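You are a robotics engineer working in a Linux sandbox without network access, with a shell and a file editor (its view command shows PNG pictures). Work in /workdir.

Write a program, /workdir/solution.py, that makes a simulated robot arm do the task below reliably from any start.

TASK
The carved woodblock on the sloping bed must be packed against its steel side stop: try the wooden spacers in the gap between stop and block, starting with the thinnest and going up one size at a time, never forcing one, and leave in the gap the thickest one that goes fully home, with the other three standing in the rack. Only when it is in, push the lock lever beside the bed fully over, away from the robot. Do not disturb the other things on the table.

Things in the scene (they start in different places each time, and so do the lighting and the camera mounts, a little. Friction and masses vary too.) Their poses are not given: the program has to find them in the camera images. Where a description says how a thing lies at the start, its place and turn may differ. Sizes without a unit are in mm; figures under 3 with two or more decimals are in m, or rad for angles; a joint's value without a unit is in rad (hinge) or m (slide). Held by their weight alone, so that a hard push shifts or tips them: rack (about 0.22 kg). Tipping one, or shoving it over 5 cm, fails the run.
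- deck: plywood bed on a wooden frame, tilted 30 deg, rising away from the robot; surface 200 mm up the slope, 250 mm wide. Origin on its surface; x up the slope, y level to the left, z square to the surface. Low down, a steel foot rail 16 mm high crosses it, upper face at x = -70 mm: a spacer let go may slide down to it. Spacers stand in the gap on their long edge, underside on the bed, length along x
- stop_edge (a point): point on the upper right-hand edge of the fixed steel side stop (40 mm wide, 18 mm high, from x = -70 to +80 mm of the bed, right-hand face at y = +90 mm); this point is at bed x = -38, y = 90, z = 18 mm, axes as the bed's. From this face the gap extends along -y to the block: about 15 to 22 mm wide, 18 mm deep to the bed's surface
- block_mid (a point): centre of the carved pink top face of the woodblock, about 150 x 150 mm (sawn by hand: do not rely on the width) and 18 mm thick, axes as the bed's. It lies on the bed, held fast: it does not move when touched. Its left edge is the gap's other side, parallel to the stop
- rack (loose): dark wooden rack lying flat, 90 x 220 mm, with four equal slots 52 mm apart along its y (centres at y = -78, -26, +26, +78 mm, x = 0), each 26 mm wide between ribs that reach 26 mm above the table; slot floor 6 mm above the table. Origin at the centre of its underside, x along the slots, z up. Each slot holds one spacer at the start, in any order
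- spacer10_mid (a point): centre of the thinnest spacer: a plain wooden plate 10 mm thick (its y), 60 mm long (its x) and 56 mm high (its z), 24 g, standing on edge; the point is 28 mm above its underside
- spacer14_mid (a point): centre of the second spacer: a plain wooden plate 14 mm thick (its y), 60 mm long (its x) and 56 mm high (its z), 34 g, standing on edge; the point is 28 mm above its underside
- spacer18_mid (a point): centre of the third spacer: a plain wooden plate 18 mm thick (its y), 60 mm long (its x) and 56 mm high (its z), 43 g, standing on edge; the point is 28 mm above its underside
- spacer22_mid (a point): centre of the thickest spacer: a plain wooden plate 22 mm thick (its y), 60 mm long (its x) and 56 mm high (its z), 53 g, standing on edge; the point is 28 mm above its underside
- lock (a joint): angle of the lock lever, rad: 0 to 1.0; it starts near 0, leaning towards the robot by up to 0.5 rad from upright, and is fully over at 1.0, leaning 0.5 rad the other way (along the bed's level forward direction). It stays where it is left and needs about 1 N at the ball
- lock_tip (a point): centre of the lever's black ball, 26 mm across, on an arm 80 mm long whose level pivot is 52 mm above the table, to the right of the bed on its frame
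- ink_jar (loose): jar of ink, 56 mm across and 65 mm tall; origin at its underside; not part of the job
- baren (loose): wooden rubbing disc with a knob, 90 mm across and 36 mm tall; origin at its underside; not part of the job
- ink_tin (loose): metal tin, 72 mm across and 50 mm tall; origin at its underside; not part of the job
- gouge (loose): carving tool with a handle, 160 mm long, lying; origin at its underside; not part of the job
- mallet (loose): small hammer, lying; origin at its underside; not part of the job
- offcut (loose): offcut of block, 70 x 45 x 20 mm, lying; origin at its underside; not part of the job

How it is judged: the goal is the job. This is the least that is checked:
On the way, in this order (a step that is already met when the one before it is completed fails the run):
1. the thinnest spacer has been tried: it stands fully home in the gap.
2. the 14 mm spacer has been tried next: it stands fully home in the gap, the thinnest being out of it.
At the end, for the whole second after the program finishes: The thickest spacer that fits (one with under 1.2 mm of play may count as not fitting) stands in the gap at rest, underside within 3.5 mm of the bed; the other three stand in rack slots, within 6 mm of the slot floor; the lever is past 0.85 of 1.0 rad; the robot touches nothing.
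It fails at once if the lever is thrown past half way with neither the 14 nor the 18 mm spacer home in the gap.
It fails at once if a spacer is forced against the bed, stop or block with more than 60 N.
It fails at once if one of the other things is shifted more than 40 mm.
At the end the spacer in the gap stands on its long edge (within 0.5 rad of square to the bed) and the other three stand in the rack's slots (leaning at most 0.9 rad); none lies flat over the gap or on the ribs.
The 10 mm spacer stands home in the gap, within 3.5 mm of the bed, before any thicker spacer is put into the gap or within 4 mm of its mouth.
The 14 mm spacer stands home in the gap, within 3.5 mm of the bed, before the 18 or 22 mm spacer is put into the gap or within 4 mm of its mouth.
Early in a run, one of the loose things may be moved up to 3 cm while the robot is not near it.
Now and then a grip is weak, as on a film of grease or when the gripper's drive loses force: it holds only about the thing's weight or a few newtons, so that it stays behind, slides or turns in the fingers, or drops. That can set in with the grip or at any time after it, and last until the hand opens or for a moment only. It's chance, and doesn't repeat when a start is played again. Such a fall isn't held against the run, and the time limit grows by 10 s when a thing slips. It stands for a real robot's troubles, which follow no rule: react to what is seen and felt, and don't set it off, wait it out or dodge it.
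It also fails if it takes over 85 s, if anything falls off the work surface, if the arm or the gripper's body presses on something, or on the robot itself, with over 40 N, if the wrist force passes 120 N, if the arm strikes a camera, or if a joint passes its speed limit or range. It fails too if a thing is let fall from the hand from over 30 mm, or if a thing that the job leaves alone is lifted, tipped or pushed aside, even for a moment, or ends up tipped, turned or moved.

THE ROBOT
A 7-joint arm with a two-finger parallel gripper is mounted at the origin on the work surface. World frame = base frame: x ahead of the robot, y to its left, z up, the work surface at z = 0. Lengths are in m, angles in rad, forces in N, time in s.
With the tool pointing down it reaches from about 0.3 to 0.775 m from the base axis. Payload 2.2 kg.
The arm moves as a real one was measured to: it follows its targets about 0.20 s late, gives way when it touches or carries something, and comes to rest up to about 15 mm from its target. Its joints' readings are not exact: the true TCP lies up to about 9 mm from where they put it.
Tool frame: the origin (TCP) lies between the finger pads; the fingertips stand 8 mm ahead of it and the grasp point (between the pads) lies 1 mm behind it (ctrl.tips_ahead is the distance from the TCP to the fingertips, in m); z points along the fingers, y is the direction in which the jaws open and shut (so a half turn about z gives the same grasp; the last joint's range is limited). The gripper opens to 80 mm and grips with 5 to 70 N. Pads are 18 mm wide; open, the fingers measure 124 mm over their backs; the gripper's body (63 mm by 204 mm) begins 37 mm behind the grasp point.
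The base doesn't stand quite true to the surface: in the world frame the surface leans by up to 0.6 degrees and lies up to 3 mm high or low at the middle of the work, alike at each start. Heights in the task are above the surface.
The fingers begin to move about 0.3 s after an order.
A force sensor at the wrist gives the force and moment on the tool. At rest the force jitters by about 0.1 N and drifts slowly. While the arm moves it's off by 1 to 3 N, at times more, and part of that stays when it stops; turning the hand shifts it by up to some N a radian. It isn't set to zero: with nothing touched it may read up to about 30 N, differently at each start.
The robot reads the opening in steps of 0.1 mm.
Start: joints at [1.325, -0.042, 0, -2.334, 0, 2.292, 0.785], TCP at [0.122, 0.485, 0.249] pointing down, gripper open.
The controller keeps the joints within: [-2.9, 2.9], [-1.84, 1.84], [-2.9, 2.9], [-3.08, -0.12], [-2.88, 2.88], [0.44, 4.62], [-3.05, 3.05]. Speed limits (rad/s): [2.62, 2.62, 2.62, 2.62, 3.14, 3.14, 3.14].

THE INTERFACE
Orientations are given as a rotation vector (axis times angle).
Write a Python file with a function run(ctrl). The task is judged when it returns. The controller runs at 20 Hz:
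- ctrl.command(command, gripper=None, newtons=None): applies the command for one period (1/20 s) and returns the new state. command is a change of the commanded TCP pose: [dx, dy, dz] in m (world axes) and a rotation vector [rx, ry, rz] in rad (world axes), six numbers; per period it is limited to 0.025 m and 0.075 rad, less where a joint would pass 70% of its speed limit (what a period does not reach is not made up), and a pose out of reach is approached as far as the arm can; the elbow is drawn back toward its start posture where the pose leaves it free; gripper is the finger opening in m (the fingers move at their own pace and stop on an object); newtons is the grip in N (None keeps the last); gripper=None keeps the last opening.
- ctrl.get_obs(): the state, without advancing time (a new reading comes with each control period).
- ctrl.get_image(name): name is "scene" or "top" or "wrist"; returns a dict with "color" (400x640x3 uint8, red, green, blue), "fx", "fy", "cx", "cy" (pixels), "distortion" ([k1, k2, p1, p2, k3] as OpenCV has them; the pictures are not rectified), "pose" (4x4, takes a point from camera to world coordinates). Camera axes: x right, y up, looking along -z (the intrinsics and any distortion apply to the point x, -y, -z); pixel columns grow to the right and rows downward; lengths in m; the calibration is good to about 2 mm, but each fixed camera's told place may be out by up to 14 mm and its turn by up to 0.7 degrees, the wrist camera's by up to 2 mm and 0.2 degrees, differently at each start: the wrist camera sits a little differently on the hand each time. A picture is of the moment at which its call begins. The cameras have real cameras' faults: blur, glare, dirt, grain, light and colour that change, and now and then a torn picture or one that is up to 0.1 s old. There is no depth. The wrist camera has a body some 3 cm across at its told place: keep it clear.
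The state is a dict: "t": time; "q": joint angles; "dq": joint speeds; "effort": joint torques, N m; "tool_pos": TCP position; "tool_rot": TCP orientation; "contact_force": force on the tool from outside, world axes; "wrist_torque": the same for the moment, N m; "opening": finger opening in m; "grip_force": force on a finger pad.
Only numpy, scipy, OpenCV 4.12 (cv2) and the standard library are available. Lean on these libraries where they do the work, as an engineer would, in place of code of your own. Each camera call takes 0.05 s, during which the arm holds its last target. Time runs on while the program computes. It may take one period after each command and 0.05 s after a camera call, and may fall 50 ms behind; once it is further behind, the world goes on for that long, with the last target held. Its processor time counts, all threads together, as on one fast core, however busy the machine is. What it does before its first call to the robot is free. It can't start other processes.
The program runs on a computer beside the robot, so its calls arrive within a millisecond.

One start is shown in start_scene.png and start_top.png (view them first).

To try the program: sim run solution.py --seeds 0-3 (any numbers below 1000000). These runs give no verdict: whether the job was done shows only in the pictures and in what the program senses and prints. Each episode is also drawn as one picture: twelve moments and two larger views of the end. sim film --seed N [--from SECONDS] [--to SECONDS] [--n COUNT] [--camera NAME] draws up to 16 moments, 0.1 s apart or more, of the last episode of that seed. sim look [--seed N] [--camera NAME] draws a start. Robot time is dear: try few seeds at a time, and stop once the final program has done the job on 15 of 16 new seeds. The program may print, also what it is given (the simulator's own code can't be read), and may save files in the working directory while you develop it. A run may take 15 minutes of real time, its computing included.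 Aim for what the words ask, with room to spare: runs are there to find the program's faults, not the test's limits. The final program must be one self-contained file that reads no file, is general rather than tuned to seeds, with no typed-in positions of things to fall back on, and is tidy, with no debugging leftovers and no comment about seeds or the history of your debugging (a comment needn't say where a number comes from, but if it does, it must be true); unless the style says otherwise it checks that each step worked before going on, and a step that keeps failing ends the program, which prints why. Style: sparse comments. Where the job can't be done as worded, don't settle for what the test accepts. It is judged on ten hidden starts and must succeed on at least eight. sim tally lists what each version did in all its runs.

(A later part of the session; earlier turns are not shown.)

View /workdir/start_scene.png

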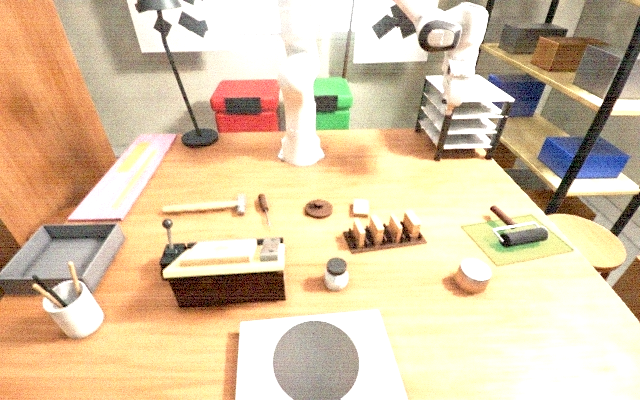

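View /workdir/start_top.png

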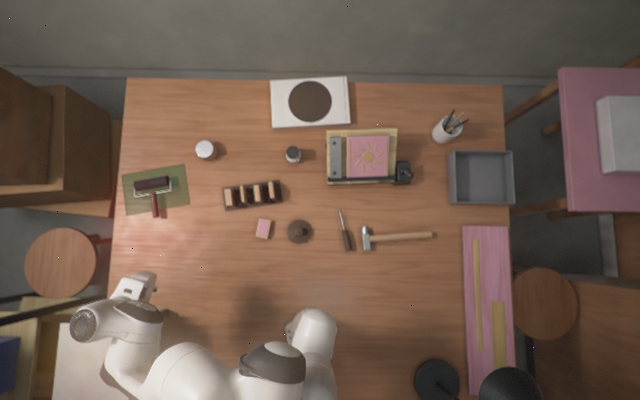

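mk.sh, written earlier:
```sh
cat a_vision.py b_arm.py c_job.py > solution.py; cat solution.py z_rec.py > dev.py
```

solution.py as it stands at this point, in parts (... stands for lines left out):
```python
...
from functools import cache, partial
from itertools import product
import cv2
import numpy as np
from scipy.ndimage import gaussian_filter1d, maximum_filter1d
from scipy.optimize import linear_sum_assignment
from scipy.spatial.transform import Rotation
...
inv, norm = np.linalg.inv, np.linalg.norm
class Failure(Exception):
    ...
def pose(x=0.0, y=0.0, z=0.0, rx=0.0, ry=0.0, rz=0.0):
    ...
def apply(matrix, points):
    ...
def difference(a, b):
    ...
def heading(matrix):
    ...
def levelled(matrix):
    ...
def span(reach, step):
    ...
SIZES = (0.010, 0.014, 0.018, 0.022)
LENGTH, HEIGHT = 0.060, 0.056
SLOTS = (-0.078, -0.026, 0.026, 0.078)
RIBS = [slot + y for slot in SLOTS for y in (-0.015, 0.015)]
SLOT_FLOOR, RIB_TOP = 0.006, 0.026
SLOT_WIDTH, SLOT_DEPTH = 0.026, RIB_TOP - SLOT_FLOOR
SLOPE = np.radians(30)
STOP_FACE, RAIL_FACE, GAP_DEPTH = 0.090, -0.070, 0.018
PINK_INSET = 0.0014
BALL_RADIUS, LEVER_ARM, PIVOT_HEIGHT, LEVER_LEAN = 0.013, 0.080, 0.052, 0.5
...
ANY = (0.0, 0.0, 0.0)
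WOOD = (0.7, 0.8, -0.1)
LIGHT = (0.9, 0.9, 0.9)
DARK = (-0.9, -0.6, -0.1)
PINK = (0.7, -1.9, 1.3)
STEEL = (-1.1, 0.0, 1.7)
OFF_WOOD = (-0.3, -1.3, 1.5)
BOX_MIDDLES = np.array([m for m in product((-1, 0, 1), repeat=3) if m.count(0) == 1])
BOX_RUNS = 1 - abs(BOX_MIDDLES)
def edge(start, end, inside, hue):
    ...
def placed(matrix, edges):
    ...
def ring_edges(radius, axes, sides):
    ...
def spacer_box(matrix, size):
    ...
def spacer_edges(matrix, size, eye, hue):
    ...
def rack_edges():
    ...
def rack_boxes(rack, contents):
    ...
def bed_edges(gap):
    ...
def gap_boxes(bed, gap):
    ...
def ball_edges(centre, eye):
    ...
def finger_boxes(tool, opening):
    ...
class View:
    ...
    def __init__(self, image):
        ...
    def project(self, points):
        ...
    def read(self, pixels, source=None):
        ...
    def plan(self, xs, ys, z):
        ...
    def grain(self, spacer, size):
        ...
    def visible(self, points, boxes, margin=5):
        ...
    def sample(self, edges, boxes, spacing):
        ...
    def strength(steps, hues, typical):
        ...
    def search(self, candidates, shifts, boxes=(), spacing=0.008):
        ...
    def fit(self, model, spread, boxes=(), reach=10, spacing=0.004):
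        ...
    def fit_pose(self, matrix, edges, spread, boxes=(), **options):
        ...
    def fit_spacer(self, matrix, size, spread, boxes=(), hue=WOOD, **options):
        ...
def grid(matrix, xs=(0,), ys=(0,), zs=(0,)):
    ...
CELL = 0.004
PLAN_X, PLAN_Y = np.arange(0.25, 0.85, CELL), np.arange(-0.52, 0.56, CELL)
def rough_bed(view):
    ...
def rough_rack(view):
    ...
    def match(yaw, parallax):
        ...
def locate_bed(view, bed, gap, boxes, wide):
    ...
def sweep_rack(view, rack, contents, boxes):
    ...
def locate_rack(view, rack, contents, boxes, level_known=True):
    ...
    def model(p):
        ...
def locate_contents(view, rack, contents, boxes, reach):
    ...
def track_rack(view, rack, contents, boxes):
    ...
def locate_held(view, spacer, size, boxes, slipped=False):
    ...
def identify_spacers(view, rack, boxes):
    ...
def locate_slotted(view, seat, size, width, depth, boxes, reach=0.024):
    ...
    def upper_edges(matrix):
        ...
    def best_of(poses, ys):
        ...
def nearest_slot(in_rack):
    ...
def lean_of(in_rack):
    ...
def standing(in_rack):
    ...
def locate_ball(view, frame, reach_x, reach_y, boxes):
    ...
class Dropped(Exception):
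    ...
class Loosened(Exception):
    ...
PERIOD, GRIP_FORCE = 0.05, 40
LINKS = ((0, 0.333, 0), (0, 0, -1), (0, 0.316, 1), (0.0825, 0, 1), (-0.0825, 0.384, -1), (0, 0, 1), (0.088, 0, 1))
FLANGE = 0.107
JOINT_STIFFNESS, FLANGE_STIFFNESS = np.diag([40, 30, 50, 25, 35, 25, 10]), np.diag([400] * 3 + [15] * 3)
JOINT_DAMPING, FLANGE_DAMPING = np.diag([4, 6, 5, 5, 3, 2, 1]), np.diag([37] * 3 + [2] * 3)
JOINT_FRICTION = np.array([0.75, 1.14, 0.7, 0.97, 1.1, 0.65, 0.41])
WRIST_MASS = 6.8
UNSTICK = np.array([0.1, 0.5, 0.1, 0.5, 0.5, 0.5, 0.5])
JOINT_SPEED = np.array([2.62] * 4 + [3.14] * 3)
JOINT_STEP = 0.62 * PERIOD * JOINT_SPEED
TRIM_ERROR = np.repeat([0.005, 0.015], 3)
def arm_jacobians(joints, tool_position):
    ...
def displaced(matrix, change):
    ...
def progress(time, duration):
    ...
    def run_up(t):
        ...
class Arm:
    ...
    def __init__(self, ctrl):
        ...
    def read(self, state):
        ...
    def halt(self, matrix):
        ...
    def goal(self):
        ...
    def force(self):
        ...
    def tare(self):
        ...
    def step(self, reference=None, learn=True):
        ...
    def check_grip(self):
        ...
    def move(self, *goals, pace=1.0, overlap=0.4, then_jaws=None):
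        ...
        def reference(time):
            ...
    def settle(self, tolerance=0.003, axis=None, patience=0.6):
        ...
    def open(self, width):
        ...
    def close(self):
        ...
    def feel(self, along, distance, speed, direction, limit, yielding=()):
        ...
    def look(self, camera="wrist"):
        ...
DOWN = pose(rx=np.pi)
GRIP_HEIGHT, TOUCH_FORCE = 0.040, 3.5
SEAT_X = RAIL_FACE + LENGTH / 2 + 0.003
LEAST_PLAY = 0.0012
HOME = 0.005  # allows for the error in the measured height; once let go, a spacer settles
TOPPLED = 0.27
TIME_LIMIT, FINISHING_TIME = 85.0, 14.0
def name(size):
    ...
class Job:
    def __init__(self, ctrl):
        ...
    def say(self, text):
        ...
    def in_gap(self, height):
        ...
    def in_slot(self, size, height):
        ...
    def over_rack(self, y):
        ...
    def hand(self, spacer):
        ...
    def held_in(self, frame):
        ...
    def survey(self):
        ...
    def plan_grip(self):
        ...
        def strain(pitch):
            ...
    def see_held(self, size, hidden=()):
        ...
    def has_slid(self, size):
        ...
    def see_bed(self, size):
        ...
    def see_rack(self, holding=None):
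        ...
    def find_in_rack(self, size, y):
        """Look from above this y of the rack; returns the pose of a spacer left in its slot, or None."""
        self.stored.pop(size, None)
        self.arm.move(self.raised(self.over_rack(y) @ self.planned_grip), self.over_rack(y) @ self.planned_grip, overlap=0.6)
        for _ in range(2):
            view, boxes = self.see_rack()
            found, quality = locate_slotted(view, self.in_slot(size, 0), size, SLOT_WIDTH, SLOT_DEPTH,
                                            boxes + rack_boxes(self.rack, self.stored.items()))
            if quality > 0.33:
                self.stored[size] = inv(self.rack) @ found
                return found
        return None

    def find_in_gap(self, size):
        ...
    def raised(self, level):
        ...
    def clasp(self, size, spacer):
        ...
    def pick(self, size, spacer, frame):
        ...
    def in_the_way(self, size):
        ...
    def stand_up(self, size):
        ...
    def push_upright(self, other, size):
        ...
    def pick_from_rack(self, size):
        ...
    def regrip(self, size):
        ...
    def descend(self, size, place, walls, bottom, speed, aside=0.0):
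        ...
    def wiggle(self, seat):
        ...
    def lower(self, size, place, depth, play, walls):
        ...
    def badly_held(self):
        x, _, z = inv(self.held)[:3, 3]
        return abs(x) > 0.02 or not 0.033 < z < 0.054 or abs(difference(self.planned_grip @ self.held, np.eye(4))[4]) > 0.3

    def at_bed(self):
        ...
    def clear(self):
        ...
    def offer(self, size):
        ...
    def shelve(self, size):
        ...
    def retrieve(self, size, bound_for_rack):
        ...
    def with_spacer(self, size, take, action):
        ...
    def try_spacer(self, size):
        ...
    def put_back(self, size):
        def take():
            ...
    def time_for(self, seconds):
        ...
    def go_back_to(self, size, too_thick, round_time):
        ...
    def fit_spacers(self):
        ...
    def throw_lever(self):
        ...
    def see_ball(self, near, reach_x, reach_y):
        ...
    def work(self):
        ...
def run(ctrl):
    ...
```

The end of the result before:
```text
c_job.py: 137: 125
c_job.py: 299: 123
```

```bash
cd /workdir && python3 - <<'E'
s=open('c_job.py').read()
s=s.replace("""        self.arm.move(self.raised(self.over_rack(y) @ self.planned_grip), self.over_rack(y) @ self.planned_grip, overlap=0.6)
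""","""        viewpoint = self.over_rack(y) @ self.planned_grip
        self.arm.move(self.raised(viewpoint), viewpoint, overlap=0.6)
""")
s=s.replace("""        return abs(x) > 0.02 or not 0.033 < z < 0.054 or abs(difference(self.planned_grip @ self.held, np.eye(4))[4]) > 0.3
""","""        turn = difference(self.planned_grip @ self.held, np.eye(4))[4]
        return abs(x) > 0.02 or not 0.033 < z < 0.054 or abs(turn) > 0.3
""")
open('c_job.py','w').write(s)
E
sh mk.sh; sim run solution.py --seeds 100-103
```

```text
seed 100: ran (62.97 s, 0.82 s of it while the program computed)
  peaks (forces smoothed over 0.04 s; joint_speed as a share of its limit): {'wrist_N': 10.32, 'joint_speed': 0.47}
  printed:
      9.6 s  the 10 mm spacer is home in the gap of 18.4 mm
     23.1 s  the 14 mm spacer is home in the gap of 18.5 mm
     40.3 s  the 18 mm spacer does not go into the gap of 18.5 mm
     53.9 s  the 14 mm spacer is home in the gap of 18.5 mm
     61.6 s  done: the 14 mm spacer is in and the lever is over
seed 101: ran (55.78 s, 0.57 s of it while the program computed)
  peaks (forces smoothed over 0.04 s; joint_speed as a share of its limit): {'wrist_N': 10.83, 'joint_speed': 0.43}
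  printed:
      9.5 s  the 10 mm spacer is home in the gap of 16.2 mm
     22.4 s  the 14 mm spacer is home in the gap of 16.3 mm
     34.2 s  the 18 mm spacer does not go into the gap of 16.3 mm
     46.6 s  the 14 mm spacer is home in the gap of 16.3 mm
     54.4 s  done: the 14 mm spacer is in and the lever is over
seed 102: ran (75.16 s, 1.96 s of it while the program computed)
  peaks (forces smoothed over 0.04 s; joint_speed as a share of its limit): {'wrist_N': 10.5, 'joint_speed': 0.46}
  printed:
      4.8 s  the grip has gone weak: gripping afresh
     11.3 s  the 10 mm spacer is home in the gap of 20.0 mm
     24.7 s  the 14 mm spacer is home in the gap of 20.0 mm
     38.8 s  the 18 mm spacer is home in the gap of 20.0 mm
     51.3 s  the 22 mm spacer does not go into the gap of 19.9 mm
     66.0 s  the 18 mm spacer is home in the gap of 19.9 mm
     73.8 s  done: the 18 mm spacer is in and the lever is over
seed 103: ran (70.65 s, 0.75 s of it while the program computed)
  peaks (forces smoothed over 0.04 s; joint_speed as a share of its limit): {'wrist_N': 10.37, 'joint_speed': 0.48}
  printed:
      9.8 s  the 10 mm spacer is home in the gap of 20.8 mm
     22.2 s  the 14 mm spacer is home in the gap of 21.0 mm
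     35.3 s  the 18 mm spacer is home in the gap of 21.0 mm
     47.2 s  the 22 mm spacer does not go into the gap of 21.1 mm
     61.5 s  the 18 mm spacer is home in the gap of 21.1 mm
     69.3 s  done: the 18 mm spacer is in and the lever is over
seed 100 drawn, picture: /workdir/pics/film_37_100.png
seed 101 drawn, picture: /workdir/pics/film_37_101.png
seed 102 drawn, picture: /workdir/pics/film_37_102.png
seed 103 drawn, picture: /workdir/pics/film_37_103.png
4 run
```

View /workdir/pics/film_37_100.png

View /workdir/pics/film_37_101.png

View /workdir/pics/film_37_102.png

View /workdir/pics/film_37_103.png

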